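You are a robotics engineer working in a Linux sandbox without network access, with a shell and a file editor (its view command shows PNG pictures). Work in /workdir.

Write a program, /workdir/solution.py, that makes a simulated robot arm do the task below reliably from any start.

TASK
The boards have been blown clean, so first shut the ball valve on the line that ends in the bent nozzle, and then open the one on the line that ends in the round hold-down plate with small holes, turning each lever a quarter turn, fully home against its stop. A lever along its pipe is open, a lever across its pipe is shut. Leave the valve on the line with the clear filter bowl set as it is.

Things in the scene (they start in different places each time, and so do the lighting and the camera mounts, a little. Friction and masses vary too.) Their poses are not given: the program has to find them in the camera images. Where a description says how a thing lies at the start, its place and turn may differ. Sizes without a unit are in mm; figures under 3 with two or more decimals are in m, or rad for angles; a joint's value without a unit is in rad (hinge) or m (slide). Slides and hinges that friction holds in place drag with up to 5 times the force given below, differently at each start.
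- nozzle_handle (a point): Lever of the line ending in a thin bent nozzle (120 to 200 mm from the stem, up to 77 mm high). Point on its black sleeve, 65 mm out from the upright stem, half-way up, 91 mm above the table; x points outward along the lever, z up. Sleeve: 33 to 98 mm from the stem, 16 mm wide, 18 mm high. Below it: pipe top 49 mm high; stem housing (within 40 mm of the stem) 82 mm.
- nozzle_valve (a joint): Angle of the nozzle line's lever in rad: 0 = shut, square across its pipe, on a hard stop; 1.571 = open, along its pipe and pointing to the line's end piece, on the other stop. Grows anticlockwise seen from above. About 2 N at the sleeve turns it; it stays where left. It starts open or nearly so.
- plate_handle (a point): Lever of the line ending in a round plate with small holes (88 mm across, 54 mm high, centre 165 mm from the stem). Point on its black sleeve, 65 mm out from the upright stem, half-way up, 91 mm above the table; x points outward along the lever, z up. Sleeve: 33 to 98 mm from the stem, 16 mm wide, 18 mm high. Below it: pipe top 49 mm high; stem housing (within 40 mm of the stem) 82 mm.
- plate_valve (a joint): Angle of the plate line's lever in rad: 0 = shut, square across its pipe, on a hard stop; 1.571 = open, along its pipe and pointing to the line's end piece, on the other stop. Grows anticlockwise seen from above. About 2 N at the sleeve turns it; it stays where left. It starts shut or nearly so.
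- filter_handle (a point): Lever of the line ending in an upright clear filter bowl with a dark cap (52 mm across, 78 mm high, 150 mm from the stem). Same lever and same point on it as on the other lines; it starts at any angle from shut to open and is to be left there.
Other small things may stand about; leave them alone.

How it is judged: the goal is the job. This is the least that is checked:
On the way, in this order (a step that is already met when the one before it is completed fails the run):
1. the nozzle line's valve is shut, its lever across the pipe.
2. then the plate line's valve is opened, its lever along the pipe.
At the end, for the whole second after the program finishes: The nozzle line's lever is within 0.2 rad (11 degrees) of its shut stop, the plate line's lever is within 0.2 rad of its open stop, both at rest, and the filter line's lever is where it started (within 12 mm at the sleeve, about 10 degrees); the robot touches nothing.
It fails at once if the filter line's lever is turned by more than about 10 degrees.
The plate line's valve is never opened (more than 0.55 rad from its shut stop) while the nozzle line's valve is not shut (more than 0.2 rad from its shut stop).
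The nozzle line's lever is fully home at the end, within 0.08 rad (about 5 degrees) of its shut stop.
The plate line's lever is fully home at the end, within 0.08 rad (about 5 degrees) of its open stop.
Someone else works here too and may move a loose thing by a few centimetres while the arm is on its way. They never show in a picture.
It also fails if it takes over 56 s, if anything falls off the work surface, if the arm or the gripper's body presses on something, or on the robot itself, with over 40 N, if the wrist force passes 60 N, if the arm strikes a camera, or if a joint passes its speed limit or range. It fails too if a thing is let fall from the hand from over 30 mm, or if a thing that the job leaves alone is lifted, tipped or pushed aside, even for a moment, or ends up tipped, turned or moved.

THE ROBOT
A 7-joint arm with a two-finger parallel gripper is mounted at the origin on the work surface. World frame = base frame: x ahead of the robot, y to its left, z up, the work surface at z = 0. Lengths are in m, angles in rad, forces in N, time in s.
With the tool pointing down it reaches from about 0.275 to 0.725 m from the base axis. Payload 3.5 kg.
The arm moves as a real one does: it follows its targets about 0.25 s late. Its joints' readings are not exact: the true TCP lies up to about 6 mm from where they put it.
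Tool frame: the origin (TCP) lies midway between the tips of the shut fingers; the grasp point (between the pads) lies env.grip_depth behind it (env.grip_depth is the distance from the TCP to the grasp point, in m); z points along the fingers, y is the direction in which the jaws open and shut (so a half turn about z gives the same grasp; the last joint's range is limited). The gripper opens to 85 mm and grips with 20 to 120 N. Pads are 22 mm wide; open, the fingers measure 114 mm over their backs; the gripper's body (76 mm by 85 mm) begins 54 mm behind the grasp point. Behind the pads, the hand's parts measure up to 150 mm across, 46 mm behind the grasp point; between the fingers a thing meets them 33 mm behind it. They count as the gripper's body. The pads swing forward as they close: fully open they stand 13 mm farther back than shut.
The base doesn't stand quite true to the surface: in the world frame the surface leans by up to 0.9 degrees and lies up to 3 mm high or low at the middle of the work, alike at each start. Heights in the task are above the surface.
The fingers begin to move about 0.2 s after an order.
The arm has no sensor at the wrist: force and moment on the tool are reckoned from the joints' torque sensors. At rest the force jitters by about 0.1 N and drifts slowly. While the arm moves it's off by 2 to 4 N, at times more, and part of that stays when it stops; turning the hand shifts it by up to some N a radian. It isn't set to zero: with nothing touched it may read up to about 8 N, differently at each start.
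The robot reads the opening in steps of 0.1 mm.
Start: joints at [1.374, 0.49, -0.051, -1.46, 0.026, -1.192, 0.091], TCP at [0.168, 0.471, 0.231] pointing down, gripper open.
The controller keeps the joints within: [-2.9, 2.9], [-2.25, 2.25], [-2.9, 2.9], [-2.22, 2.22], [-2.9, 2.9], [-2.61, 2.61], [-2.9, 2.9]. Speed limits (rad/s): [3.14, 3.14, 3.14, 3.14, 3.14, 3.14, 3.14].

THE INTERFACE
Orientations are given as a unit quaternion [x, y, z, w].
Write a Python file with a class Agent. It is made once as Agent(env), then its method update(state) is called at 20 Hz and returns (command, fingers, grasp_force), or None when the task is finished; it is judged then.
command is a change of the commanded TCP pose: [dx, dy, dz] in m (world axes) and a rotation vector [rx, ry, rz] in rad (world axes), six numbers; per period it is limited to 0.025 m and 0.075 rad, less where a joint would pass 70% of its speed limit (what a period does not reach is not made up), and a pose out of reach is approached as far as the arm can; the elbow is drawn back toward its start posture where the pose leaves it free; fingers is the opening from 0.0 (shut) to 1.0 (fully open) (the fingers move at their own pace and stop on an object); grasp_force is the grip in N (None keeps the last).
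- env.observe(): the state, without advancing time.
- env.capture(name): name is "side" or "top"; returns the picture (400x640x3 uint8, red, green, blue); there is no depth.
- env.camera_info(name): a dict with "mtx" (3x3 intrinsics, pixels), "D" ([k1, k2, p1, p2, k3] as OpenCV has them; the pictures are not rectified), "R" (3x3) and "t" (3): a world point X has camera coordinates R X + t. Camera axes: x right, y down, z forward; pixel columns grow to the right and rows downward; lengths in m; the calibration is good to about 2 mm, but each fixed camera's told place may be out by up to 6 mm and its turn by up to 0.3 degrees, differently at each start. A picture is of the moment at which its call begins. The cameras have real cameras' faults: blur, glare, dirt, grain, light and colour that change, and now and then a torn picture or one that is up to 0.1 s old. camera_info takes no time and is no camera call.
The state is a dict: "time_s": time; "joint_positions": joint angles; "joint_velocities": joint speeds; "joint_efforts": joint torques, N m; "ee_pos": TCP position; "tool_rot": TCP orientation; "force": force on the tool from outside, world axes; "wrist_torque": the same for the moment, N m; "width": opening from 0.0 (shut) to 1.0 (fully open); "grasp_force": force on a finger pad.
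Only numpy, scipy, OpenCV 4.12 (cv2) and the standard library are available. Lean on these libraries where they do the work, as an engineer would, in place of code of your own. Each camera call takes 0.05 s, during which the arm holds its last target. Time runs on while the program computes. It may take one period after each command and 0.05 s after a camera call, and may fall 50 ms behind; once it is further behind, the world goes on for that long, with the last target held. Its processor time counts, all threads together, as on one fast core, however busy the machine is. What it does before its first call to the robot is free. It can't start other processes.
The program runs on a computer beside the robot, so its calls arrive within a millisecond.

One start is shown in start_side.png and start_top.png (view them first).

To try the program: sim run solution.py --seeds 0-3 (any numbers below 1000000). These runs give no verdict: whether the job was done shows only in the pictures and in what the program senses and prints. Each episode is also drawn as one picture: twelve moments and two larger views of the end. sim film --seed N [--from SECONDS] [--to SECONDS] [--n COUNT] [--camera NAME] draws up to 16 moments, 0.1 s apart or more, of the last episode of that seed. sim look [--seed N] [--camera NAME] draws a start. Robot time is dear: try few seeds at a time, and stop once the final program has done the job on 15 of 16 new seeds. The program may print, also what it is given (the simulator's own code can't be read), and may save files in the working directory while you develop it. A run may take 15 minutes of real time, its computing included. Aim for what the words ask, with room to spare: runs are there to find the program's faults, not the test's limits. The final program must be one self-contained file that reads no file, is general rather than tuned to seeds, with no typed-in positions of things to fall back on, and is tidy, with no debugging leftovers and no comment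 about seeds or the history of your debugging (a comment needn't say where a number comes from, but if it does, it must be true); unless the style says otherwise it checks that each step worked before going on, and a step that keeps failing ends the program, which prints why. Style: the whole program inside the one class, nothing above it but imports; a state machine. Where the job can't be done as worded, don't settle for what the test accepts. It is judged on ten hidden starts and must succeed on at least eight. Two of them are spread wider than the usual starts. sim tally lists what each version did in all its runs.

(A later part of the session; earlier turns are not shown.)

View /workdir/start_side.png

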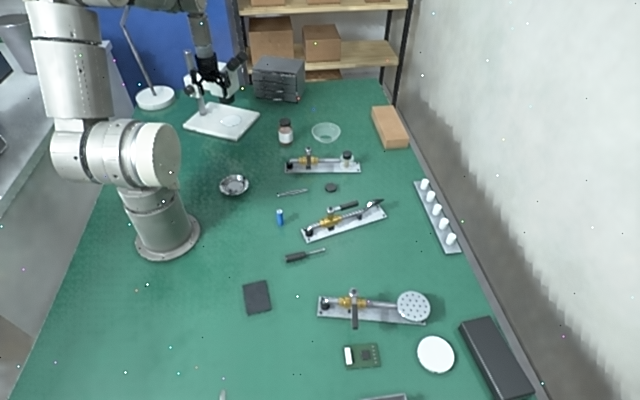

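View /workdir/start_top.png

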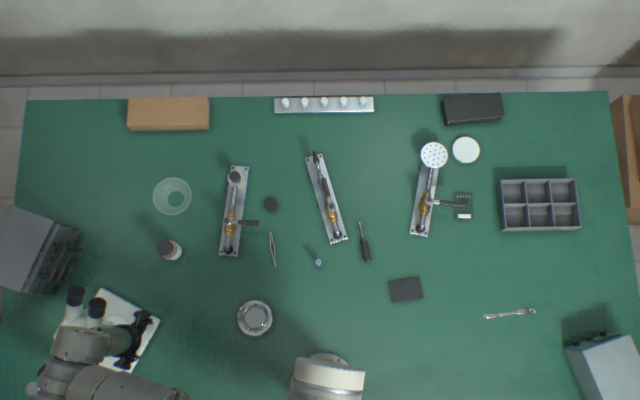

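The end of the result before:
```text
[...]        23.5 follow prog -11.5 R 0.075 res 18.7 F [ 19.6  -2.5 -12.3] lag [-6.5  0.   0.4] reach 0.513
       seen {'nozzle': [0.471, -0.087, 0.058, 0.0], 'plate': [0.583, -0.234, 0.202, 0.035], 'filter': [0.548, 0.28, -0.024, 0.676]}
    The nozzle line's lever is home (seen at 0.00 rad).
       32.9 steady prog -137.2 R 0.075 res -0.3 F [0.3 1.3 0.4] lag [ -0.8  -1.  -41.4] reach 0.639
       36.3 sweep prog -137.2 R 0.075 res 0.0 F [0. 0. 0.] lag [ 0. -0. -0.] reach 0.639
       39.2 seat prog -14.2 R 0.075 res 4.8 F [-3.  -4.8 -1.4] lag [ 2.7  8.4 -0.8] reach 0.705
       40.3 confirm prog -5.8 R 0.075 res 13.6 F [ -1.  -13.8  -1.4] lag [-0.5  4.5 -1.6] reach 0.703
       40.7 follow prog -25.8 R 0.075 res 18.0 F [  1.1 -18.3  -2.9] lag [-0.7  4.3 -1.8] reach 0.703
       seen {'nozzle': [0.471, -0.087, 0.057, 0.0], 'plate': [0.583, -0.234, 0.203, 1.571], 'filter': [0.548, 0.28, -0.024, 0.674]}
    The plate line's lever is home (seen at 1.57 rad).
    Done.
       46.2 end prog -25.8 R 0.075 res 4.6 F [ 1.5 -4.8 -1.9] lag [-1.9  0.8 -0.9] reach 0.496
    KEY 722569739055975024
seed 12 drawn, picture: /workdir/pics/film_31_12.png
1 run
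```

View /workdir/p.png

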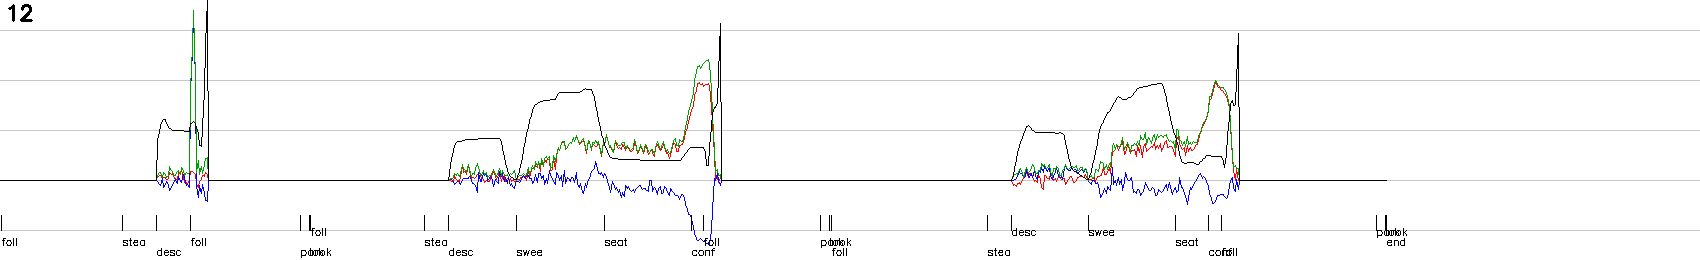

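```bash
cd /workdir; sim run solution.py --seeds 1000-1005
```

```text
seed 1000: ran (39.4 s, 1.25 s of it while the program computed)
  peaks (forces smoothed over 0.04 s; joint_speed as a share of its limit): {'wrist_N': 26.78, 'joint_speed': 0.4}
  printed:
    The nozzle line's lever is home (seen at 0.00 rad).
    The plate line's lever is home (seen at 1.57 rad).
    Done.
seed 1001: ran (35.79 s, 1.24 s of it while the program computed)
  peaks (forces smoothed over 0.04 s; joint_speed as a share of its limit): {'wrist_N': 25.15, 'joint_speed': 0.3}
  printed:
    The nozzle line's lever is home (seen at 0.00 rad).
    The plate line's lever is home (seen at 1.57 rad).
    Done.
seed 1002: ran (36.71 s, 1.31 s of it while the program computed)
  peaks (forces smoothed over 0.04 s; joint_speed as a share of its limit): {'wrist_N': 26.35, 'joint_speed': 0.26}
  printed:
    The nozzle line's lever is home (seen at 0.00 rad).
    The plate line's lever is home (seen at 1.57 rad).
    Done.
seed 1003: ran (35.25 s, 1.4 s of it while the program computed)
  peaks (forces smoothed over 0.04 s; joint_speed as a share of its limit): {'wrist_N': 22.46, 'joint_speed': 0.33}
  printed:
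    The nozzle line's lever is home (seen at 0.00 rad).
    The plate line's lever is home (seen at 1.55 rad).
    Done.
seed 1004: ran (35.93 s, 1.38 s of it while the program computed)
  peaks (forces smoothed over 0.04 s; joint_speed as a share of its limit): {'wrist_N': 20.63, 'joint_speed': 0.5}
  printed:
    The nozzle line's lever is home (seen at 0.00 rad).
    The plate line's lever is home (seen at 1.57 rad).
    Done.
seed 1005: ran (37.73 s, 1.38 s of it while the program computed)
  peaks (forces smoothed over 0.04 s; joint_speed as a share of its limit): {'wrist_N': 23.09, 'joint_speed': 0.29}
  printed:
    The nozzle line's lever is home (seen at 0.00 rad).
    The plate line's lever is home (seen at 1.57 rad).
    Done.
seed 1000 drawn, picture: /workdir/pics/film_37_1000.png
seed 1001 drawn, picture: /workdir/pics/film_37_1001.png
seed 1002 drawn, picture: /workdir/pics/film_37_1002.png
seed 1003 drawn, picture: /workdir/pics/film_37_1003.png
seed 1004 drawn, picture: /workdir/pics/film_37_1004.png
seed 1005 drawn, picture: /workdir/pics/film_37_1005.png
6 run
```

```bash
cd /workdir; cat > ends.py <<'E'
import cv2,glob,sys,numpy as np
T=[]
for s in range(int(sys.argv[1]),int(sys.argv[2])+1):
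    im=cv2.imread(sorted(glob.glob(f'pics/film_*_{s}.png'))[-1])
    a=cv2.resize(im[55:185,95:225],(400,400),interpolation=cv2.INTER_CUBIC)
    b=cv2.resize(im[790:1010,110:490],(690,400),interpolation=cv2.INTER_CUBIC)
    t=np.hstack([a,b]);cv2.putText(t,str(s),(5,25),0,.8,(0,255,255),2);T.append(t)
cv2.imwrite('e.png',np.vstack([np.hstack(T[i:i+2]) for i in range(0,len(T),2)]))
E
python3 ends.py 1000 1005
```

View /workdir/e.png

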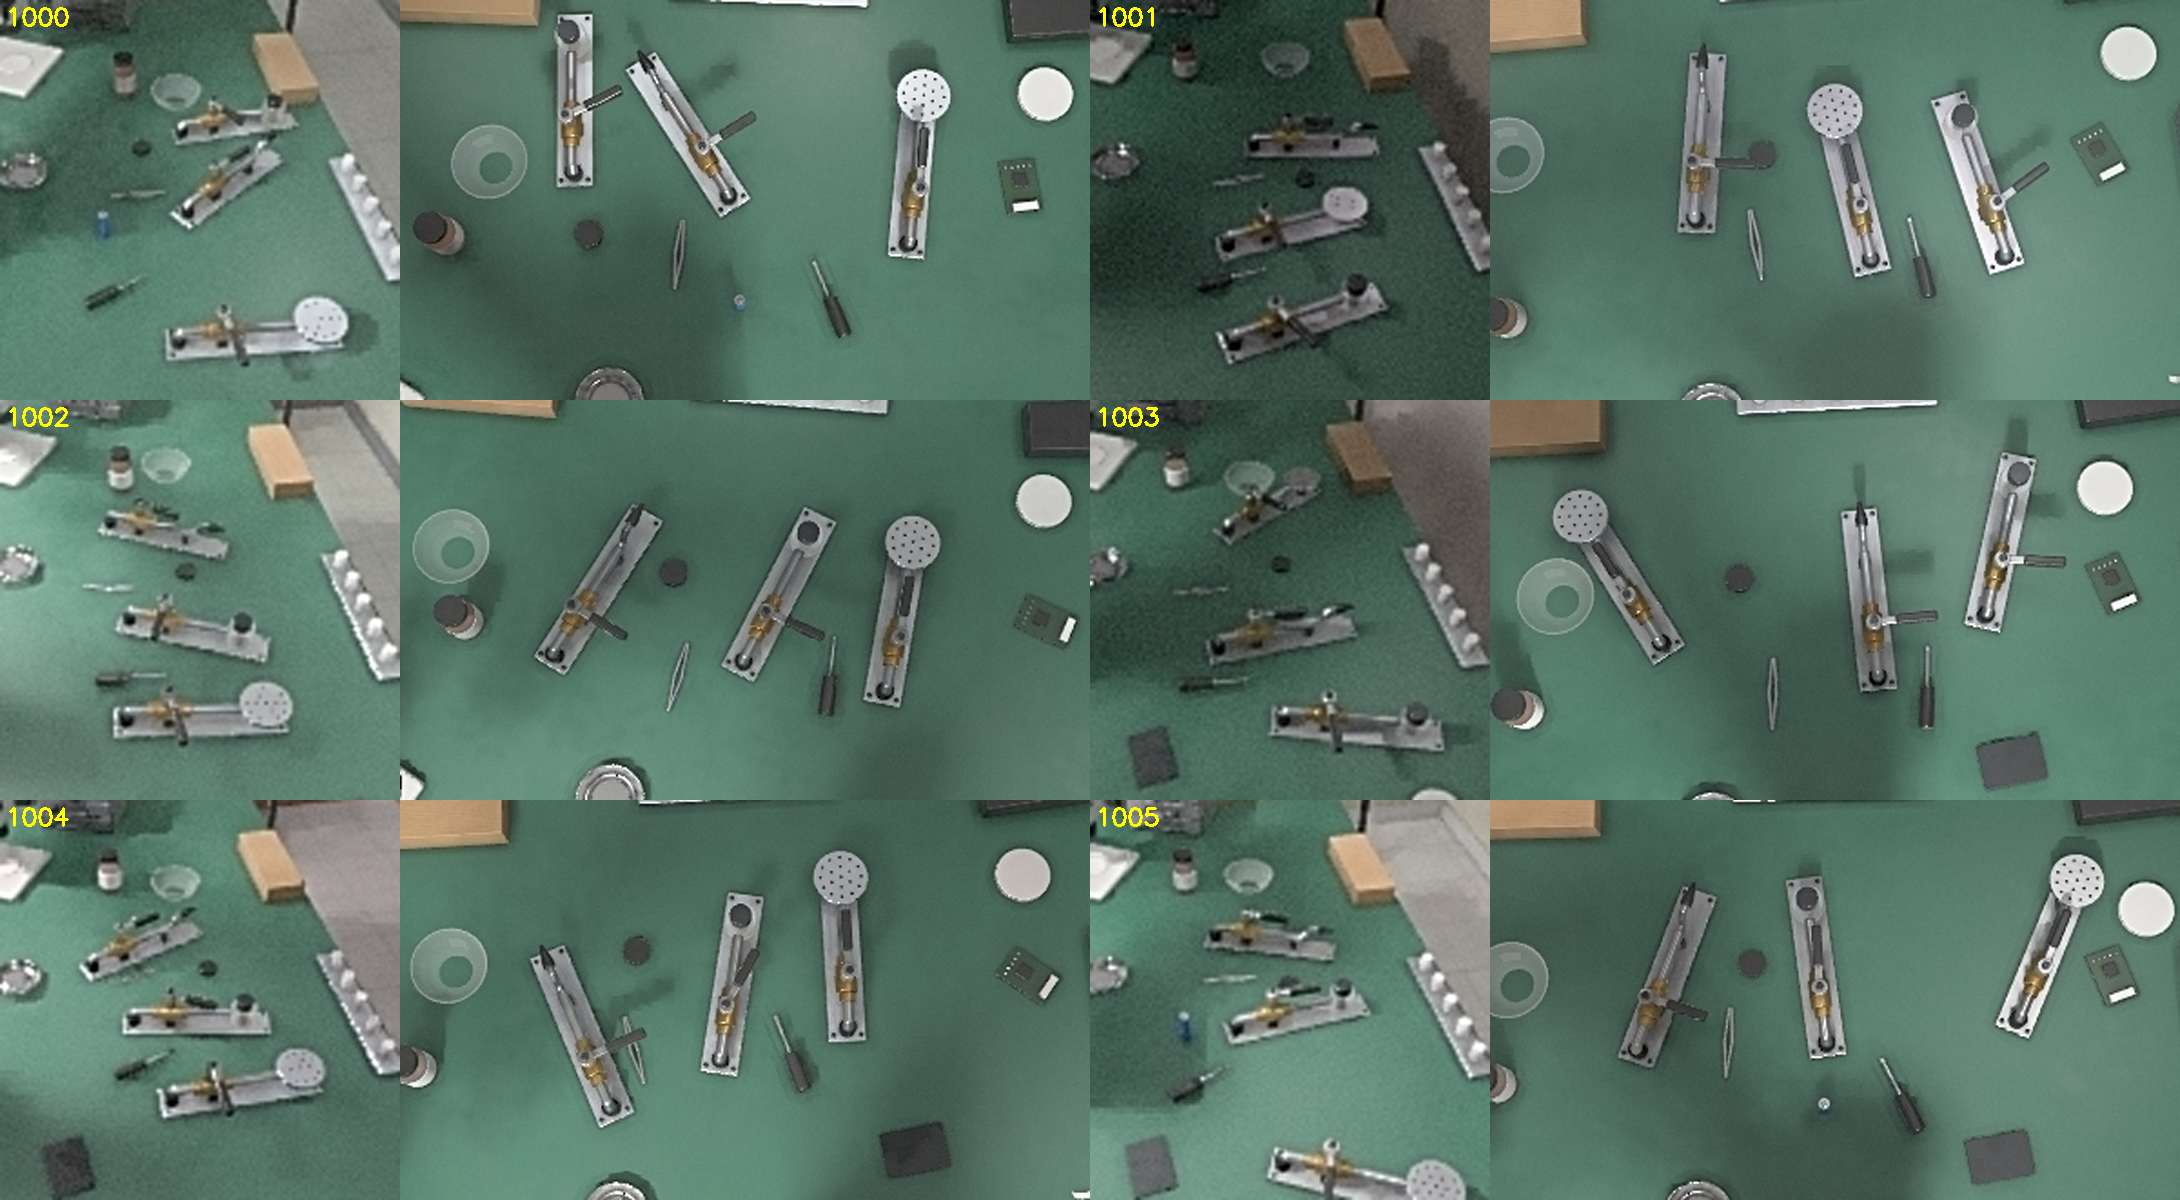

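```bash
cd /workdir; sim run solution.py --seeds 1006-1015 | grep -v drawn; python3 ends.py 1006 1015; sim tally; sed -n 1,200p solution.py
```

View /workdir/e.png

```text
seed 1006: ran (32.92 s, 1.32 s of it while the program computed)
  peaks (forces smoothed over 0.04 s; joint_speed as a share of its limit): {'wrist_N': 26.32, 'joint_speed': 0.37}
  printed:
    The nozzle line's lever is home (seen at 0.00 rad).
    The plate line's lever is home (seen at 1.57 rad).
    Done.
seed 1007: ran (38.01 s, 1.46 s of it while the program computed)
  peaks (forces smoothed over 0.04 s; joint_speed as a share of its limit): {'wrist_N': 22.64, 'joint_speed': 0.26}
  printed:
    The nozzle line's lever is home (seen at 0.00 rad).
    The plate line's lever is home (seen at 1.57 rad).
    Done.
seed 1008: ran (36.51 s, 1.31 s of it while the program computed)
  peaks (forces smoothed over 0.04 s; joint_speed as a share of its limit): {'wrist_N': 16.93, 'joint_speed': 0.4}
  printed:
    The nozzle line's lever is home (seen at 0.00 rad).
    The plate line's lever is home (seen at 1.57 rad).
    Done.
seed 1009: ran (37.93 s, 1.28 s of it while the program computed)
  peaks (forces smoothed over 0.04 s; joint_speed as a share of its limit): {'wrist_N': 27.08, 'joint_speed': 0.32}
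  printed:
    The nozzle line's lever is home (seen at 0.00 rad).
    The plate line's lever is home (seen at 1.57 rad).
    Done.
seed 1010: ran (37.49 s, 1.49 s of it while the program computed)
  peaks (forces smoothed over 0.04 s; joint_speed as a share of its limit): {'wrist_N': 26.05, 'joint_speed': 0.31}
  printed:
    The nozzle line's lever is home (seen at 0.00 rad).
    The plate line's lever is home (seen at 1.57 rad).
    Done.
seed 1011: ran (38.46 s, 1.36 s of it while the program computed)
  peaks (forces smoothed over 0.04 s; joint_speed as a share of its limit): {'wrist_N': 23.03, 'joint_speed': 0.28}
  printed:
    The nozzle line's lever is home (seen at 0.00 rad).
    The plate line's lever is home (seen at 1.57 rad).
    Done.
seed 1012: ran (34.9 s, 1.4 s of it while the program computed)
  peaks (forces smoothed over 0.04 s; joint_speed as a share of its limit): {'wrist_N': 22.45, 'joint_speed': 0.33}
  printed:
    The nozzle line's lever is home (seen at 0.00 rad).
    The plate line's lever is home (seen at 1.57 rad).
    Done.
seed 1013: ran (35.58 s, 1.38 s of it while the program computed)
  peaks (forces smoothed over 0.04 s; joint_speed as a share of its limit): {'wrist_N': 18.98, 'joint_speed': 0.35}
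  printed:
    The nozzle line's lever is home (seen at 0.00 rad).
    The plate line's lever is home (seen at 1.57 rad).
    Done.
seed 1014: ran (33.69 s, 1.24 s of it while the program computed)
  peaks (forces smoothed over 0.04 s; joint_speed as a share of its limit): {'wrist_N': 24.06, 'joint_speed': 0.36}
  printed:
    The nozzle line's lever is home (seen at 0.00 rad).
    The plate line's lever is home (seen at 1.56 rad).
    Done.
seed 1015: ran (35.2 s, 1.35 s of it while the program computed)
  peaks (forces smoothed over 0.04 s; joint_speed as a share of its limit): {'wrist_N': 22.67, 'joint_speed': 0.41}
  printed:
    The nozzle line's lever is home (seen at 0.00 rad).
    The plate line's lever is home (seen at 1.57 rad).
    Done.
10 run
version 1, cap.py: 2 runs, on seeds 0-1; peak wrist force 0 N, highest fall 0 mm, largest shift of a thing to be left alone 0 mm
version 2, cap.py: 24 runs, on seeds 2-25; peak wrist force 0 N, highest fall 0 mm, largest shift of a thing to be left alone 0 mm
version 3, dbg.py: 1 runs, on seeds 7; peak wrist force 24 N, highest fall 0 mm, largest shift of a thing to be left alone 0 mm
version 4, dbg.py: 3 runs, on seeds 2,11,21; peak wrist force 34 N, highest fall 0 mm, largest shift of a thing to be left alone 0 mm
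version 5, inj.py: 1 runs, on seeds 12; peak wrist force 32 N, highest fall 0 mm, largest shift of a thing to be left alone 0 mm
version 6, solution.py as it stands: 16 runs, on seeds 1000-1015; peak wrist force 27 N, highest fall 0 mm, largest shift of a thing to be left alone 0 mm
import collections
import itertools

import cv2
import numpy as np
from scipy.optimize import linear_sum_assignment, minimize
from scipy.spatial.distance import cdist
from scipy.spatial.transform import Rotation


class Agent:
    """Shuts the nozzle line's valve, then opens the plate line's valve.

    The lines are found by fitting a rendered model to both cameras' pictures.
    Each lever is pushed round with the shut fingertips until its stop is felt,
    and is then checked in the pictures with the arm out of the way.

    A line is (stem x, stem y, pipe heading, valve angle); a pose is (x, y, z, yaw).
    """

    SHUT, OPEN = 0.0, np.pi / 2
    JOBS = (("nozzle", SHUT), ("plate", OPEN))
    KINDS = ("nozzle", "plate", "filter")
    PERIOD = 0.05
    TIME_LIMIT = 56.0
    TURN_TIME = 15.0            # s needed for one go at a lever
    MAX_TRIES = 3

    # Vision
    CAMERAS = ("top", "side")
    CAMERA_WEIGHTS = np.array([0.65, 0.35])
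    MAT, STEEL, BRASS = (65, 125, 100), (140, 142, 145), (170, 130, 50)
    BLACK, SLEEVE, WHITE = (55, 57, 60), (75, 77, 80), (200, 205, 205)
    MIN_MATCH = 0.58            # correlation below which a fit is no line
    SEEN_HOME = 0.12            # rad; a lever seen farther from its stop is not home

    # Motion
    TRAVEL_Z, HOVER_Z, PUSH_Z = 0.20, 0.125, 0.073
    UPRIGHT_REACH = 0.66        # beyond this distance the hand leans outward
    PUSH_OFFSET = 0.019         # half a sleeve plus half a pad
    DESCENT_SPEED, SWEEP_SPEED, SEAT_SPEED = 0.03, 0.05, 0.008
    CREEP_FROM, CREEP_TO = -0.015, 0.04     # stretch of arc in which the stop is expected
    BACK_OFF = 0.02
    INWARD_BOW = 0.09           # keeps long swings away from tall things at the bench's rim

    # Forces, N
    BUMP_FORCE = 9.0
    SEAT_MARGIN = 6.0           # rise over the lever's drag that marks the stop
    SEAT_FORCE_RANGE = (13.0, 21.0)
    JAM_FORCE, MAX_FORCE = 25.0, 38.0

    def __init__(self, env):
        cv2.setNumThreads(1)
        self.env = env
        self.build_model()
        self.lines = {}
        self.job = 0
        self.tries = 0
        self.failed_looks = 0
        self.seated = False
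        self.extra_gap = 0.0
        self.trail = collections.deque(maxlen=4)
        self.handler = self.start

    # ------------------------------------------------------------ state machine

    def update(self, state):
        self.state = state
        self.trail.append(np.array(state["ee_pos"]))
        self.command = np.zeros(6)
        self.handler()
        return None if self.handler is None else (self.command, 0.0, 60.0)

    def enter(self, handler):
        self.handler = handler
        self.entered = self.state["time_s"]

    def elapsed(self):
        return self.state["time_s"] - self.entered

    def finish(self, message):
        print(message)
        self.handler = None

    def start(self):
        self.resync()
        x_axis = self.rotation.as_matrix()[:, 0]
        self.home = np.append(self.position, np.arctan2(x_axis[1], x_axis[0]))
        self.pose = self.home.copy()
        self.enter(self.look)

    def look(self):
        """Survey the lines, check the last turn and decide what comes next."""
        lines = self.survey()
        if lines is None:
            self.failed_looks += 1
            if self.failed_looks >= self.MAX_TRIES:
                self.finish("Stopped: the three lines cannot be made out in the pictures.")
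            return
        self.lines, self.failed_looks = lines, 0

        kind, goal = self.JOBS[self.job]
        if self.seated and self.seen_home(kind, goal):
            print(f"The {kind} line's lever is home (seen at {lines[kind][3]:.2f} rad).")
            self.job, self.tries, self.extra_gap = self.job + 1, 0, 0.0
            if self.job == len(self.JOBS):
                intact = all(self.seen_home(*job) for job in self.JOBS)
                return self.finish("Done." if intact else "Stopped: a lever has left its stop again.")
            kind, goal = self.JOBS[self.job]
        if self.tries >= self.MAX_TRIES or self.state["time_s"] > self.TIME_LIMIT - self.TURN_TIME:
            return self.finish(f"Stopped: the {kind} line's lever is not confirmed home "
                               f"(seen at {lines[kind][3]:.2f} rad) and no try is left.")
        self.tries += 1
        self.seated = False
        self.plan_push(kind, goal)
        above = self.push_pose(self.progress, self.TRAVEL_Z)
        self.move([above, self.push_pose(self.progress, self.HOVER_Z)], self.steady)

    def seen_home(self, kind, goal):
        return abs(self.lines[kind][3] - goal) < self.SEEN_HOME

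    def follow(self):
        """Play the planned path, then hand over to the next state."""
        self.aim(self.path.pop(0))
        if not self.path:
            self.enter(self.after_path)

    def steady(self):
        """Come to rest beside and above the lever, and zero the force."""
        if self.at_rest():
            self.resync()
            self.force_zero = np.array(self.state["force"])
            self.enter(self.descend)

    def descend(self):
        """Lower the fingertips beside the sleeve, giving way if they land on something."""
        if self.force()[2] > self.BUMP_FORCE:
            print("The fingertips landed on something; trying again farther from the lever.")
            self.extra_gap += 0.012
            self.aim(self.push_pose(self.progress, self.pose[2] + 0.02))
            return self.withdraw()
        z = max(self.PUSH_Z, self.pose[2] - self.DESCENT_SPEED * self.PERIOD)
        self.aim(self.push_pose(self.progress, z))
        if self.pose[2] <= self.PUSH_Z and self.at_rest():
            self.force_zero = np.array(self.state["force"])
            self.drags = [0.0]
            self.enter(self.sweep)

    def sweep(self):
        """Push the lever briskly until its stop is near, noting how hard it drags."""
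        if np.linalg.norm(self.force()) > self.JAM_FORCE:
            print("The lever jammed before its stop.")
            return self.withdraw()
        self.drags.append(self.resistance())
        to_go = self.CREEP_FROM - self.progress
        self.advance(min(self.SWEEP_SPEED, self.SEAT_SPEED + 0.1 * self.elapsed(),
                         self.SEAT_SPEED + 4.0 * max(to_go, 0.0)))
        if to_go <= 0:
            self.seat_force = np.clip(np.median(self.drags[-20:]) + self.SEAT_MARGIN, *self.SEAT_FORCE_RANGE)
            self.enter(self.seat)

    def seat(self):
        """Creep on until the force stands well above the lever's drag."""
        if self.resistance() > self.seat_force:
            self.enter(self.confirm)
        elif self.progress > self.CREEP_TO or np.linalg.norm(self.force()) > self.MAX_FORCE:
            print("The lever's stop was not felt.")
            self.withdraw()
        else:
            self.advance(self.SEAT_SPEED)

    def confirm(self):
        """Hold still: a stop keeps pushing back, whereas a sticky lever gives way."""
        if self.elapsed() < 0.4:
            return
        if self.resistance() > self.seat_force:
            self.seated = True
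            self.withdraw()
        else:
            self.enter(self.seat)

    def withdraw(self):
        """Back off the lever, rise, and return to where the arm hides nothing."""
        self.progress = max(self.progress - self.BACK_OFF, self.first_progress)
        self.move([self.push_pose(self.progress, self.pose[2]),
                   self.push_pose(self.progress, self.TRAVEL_Z), self.home], self.park)

    def park(self):
        if self.elapsed() > 0.25:
            self.enter(self.look)

    # ------------------------------------------------------------------- motion

    def plan_push(self, kind, goal):
        """Choose where the fingertips go down: clear of the lever and of the other lines."""
        x, y, heading, angle = self.lines[kind]
        self.stem = np.array([x, y])
        self.sense = 1.0 if goal == self.OPEN else -1.0
        self.stop_bearing = heading + goal - self.OPEN
        # Of the hand's two equivalent yaws, take the one that keeps the last joint mid-range.
```

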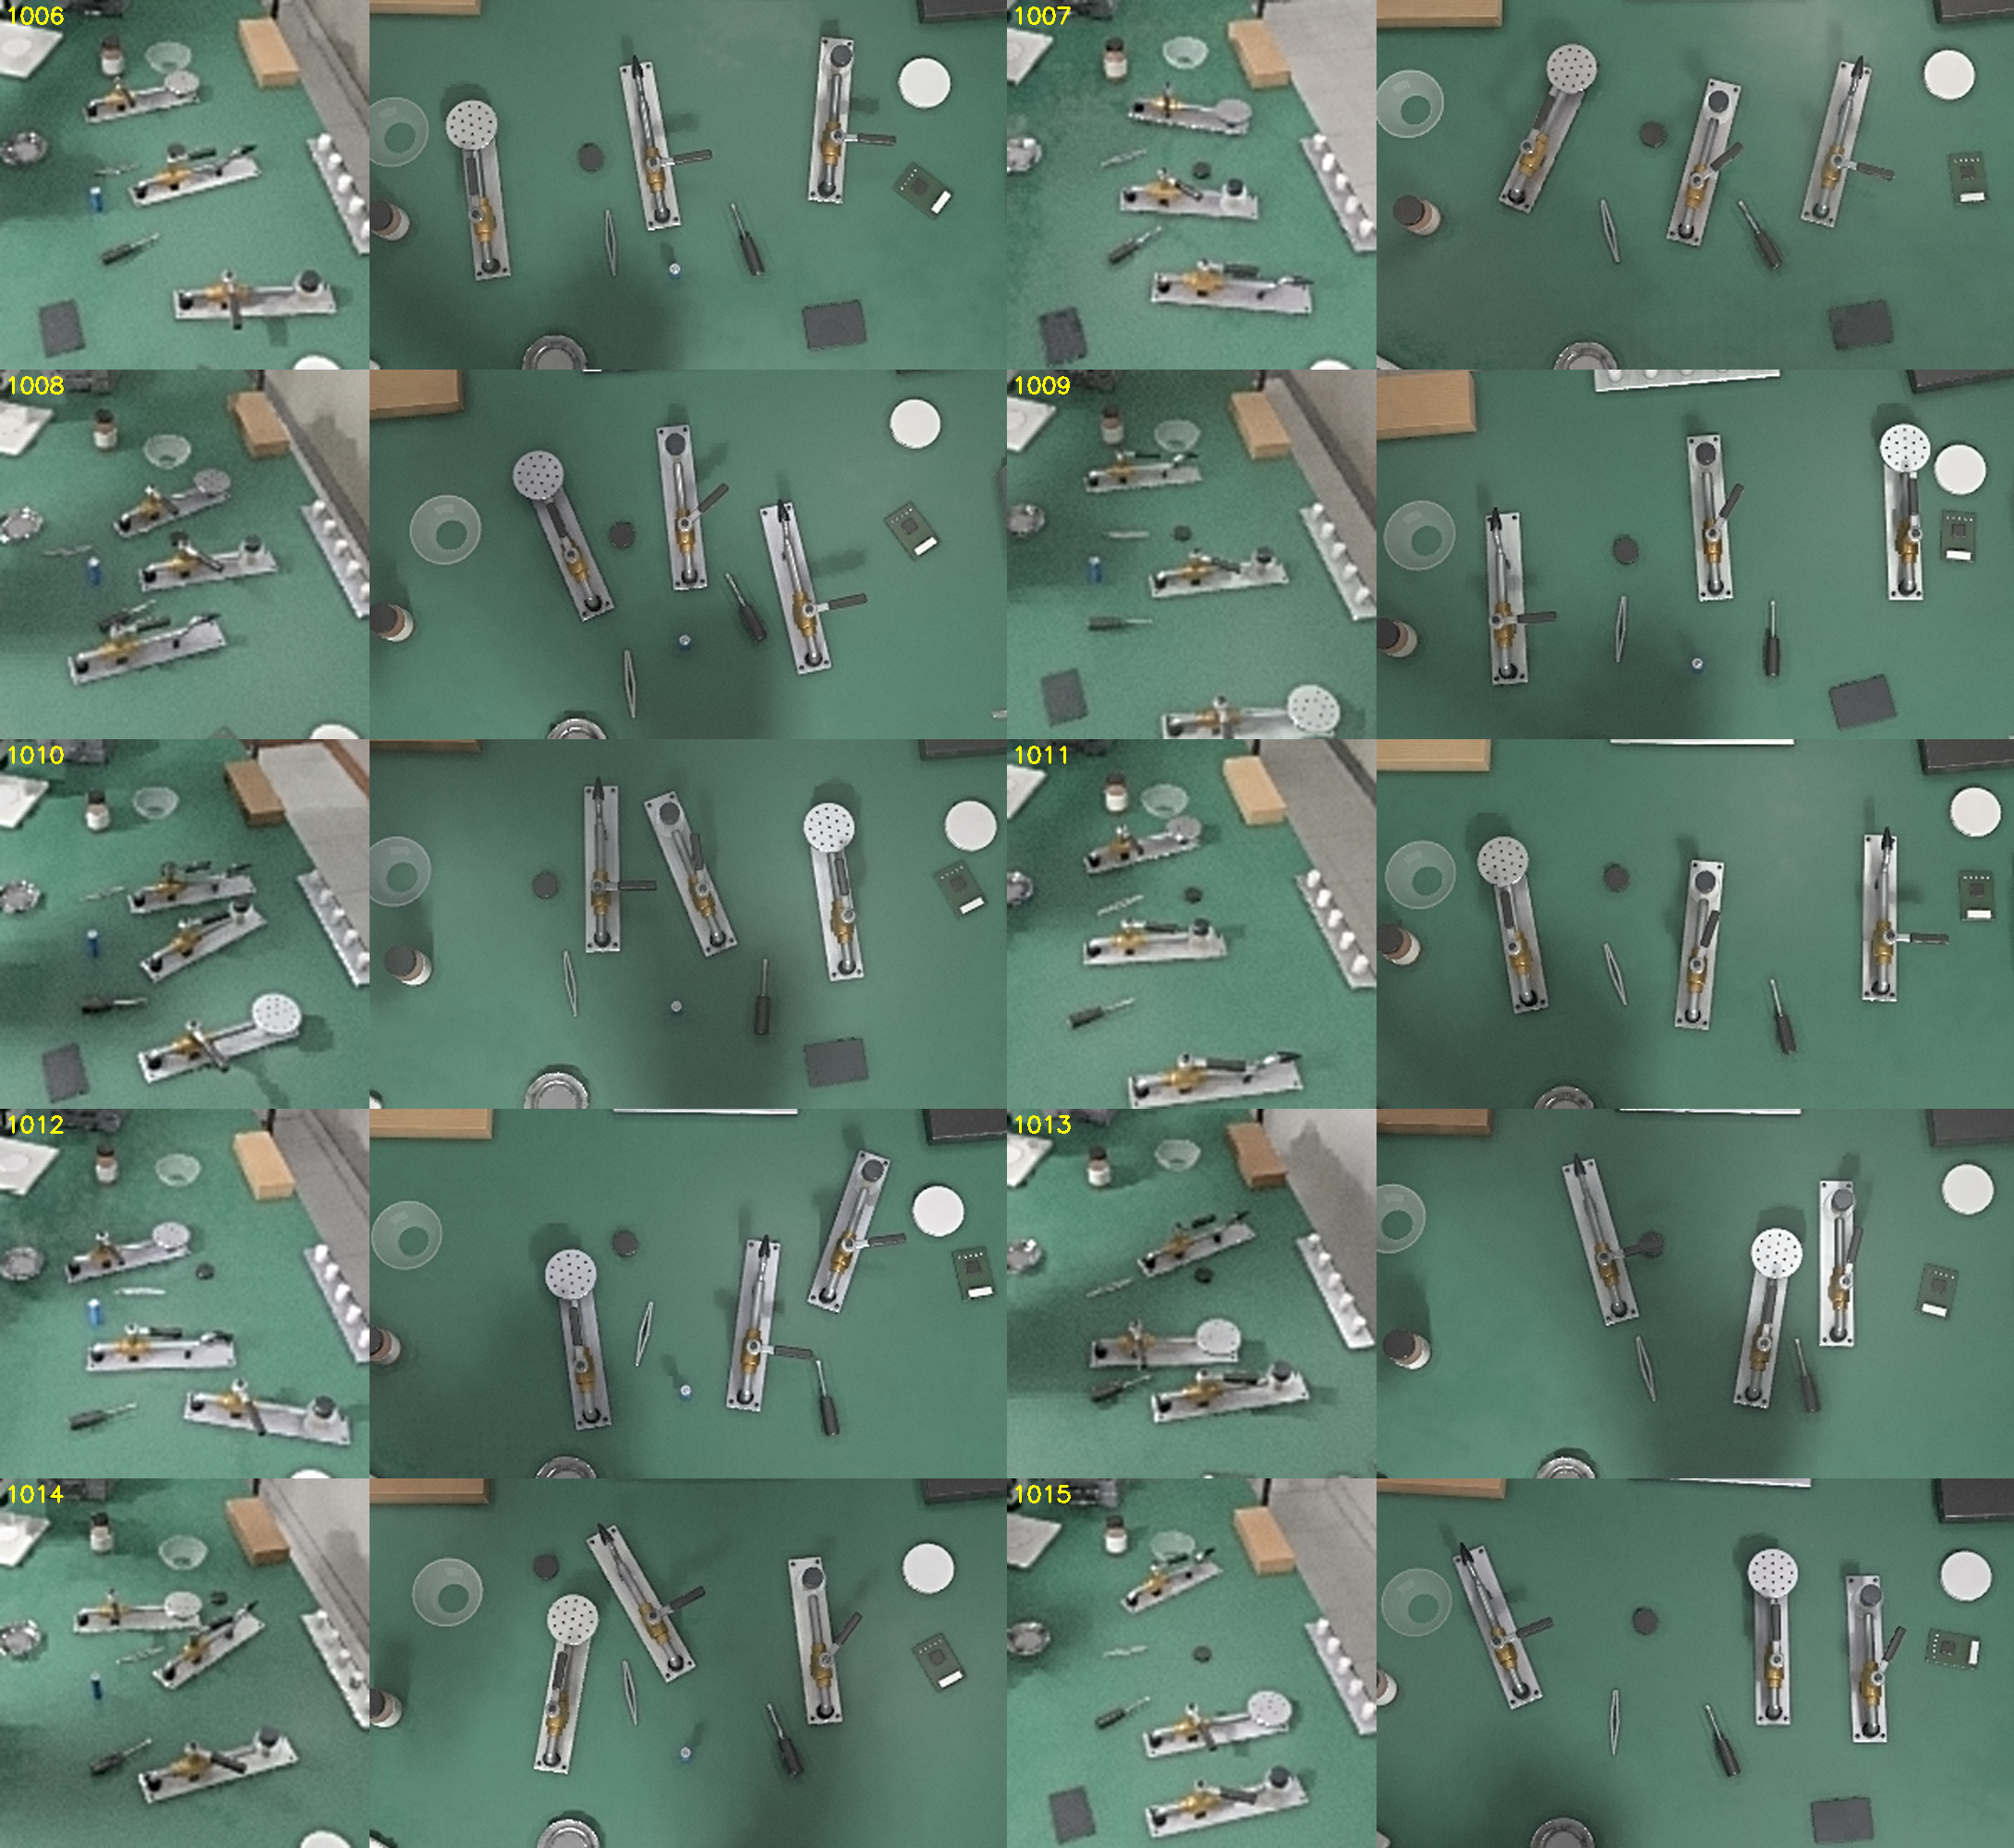

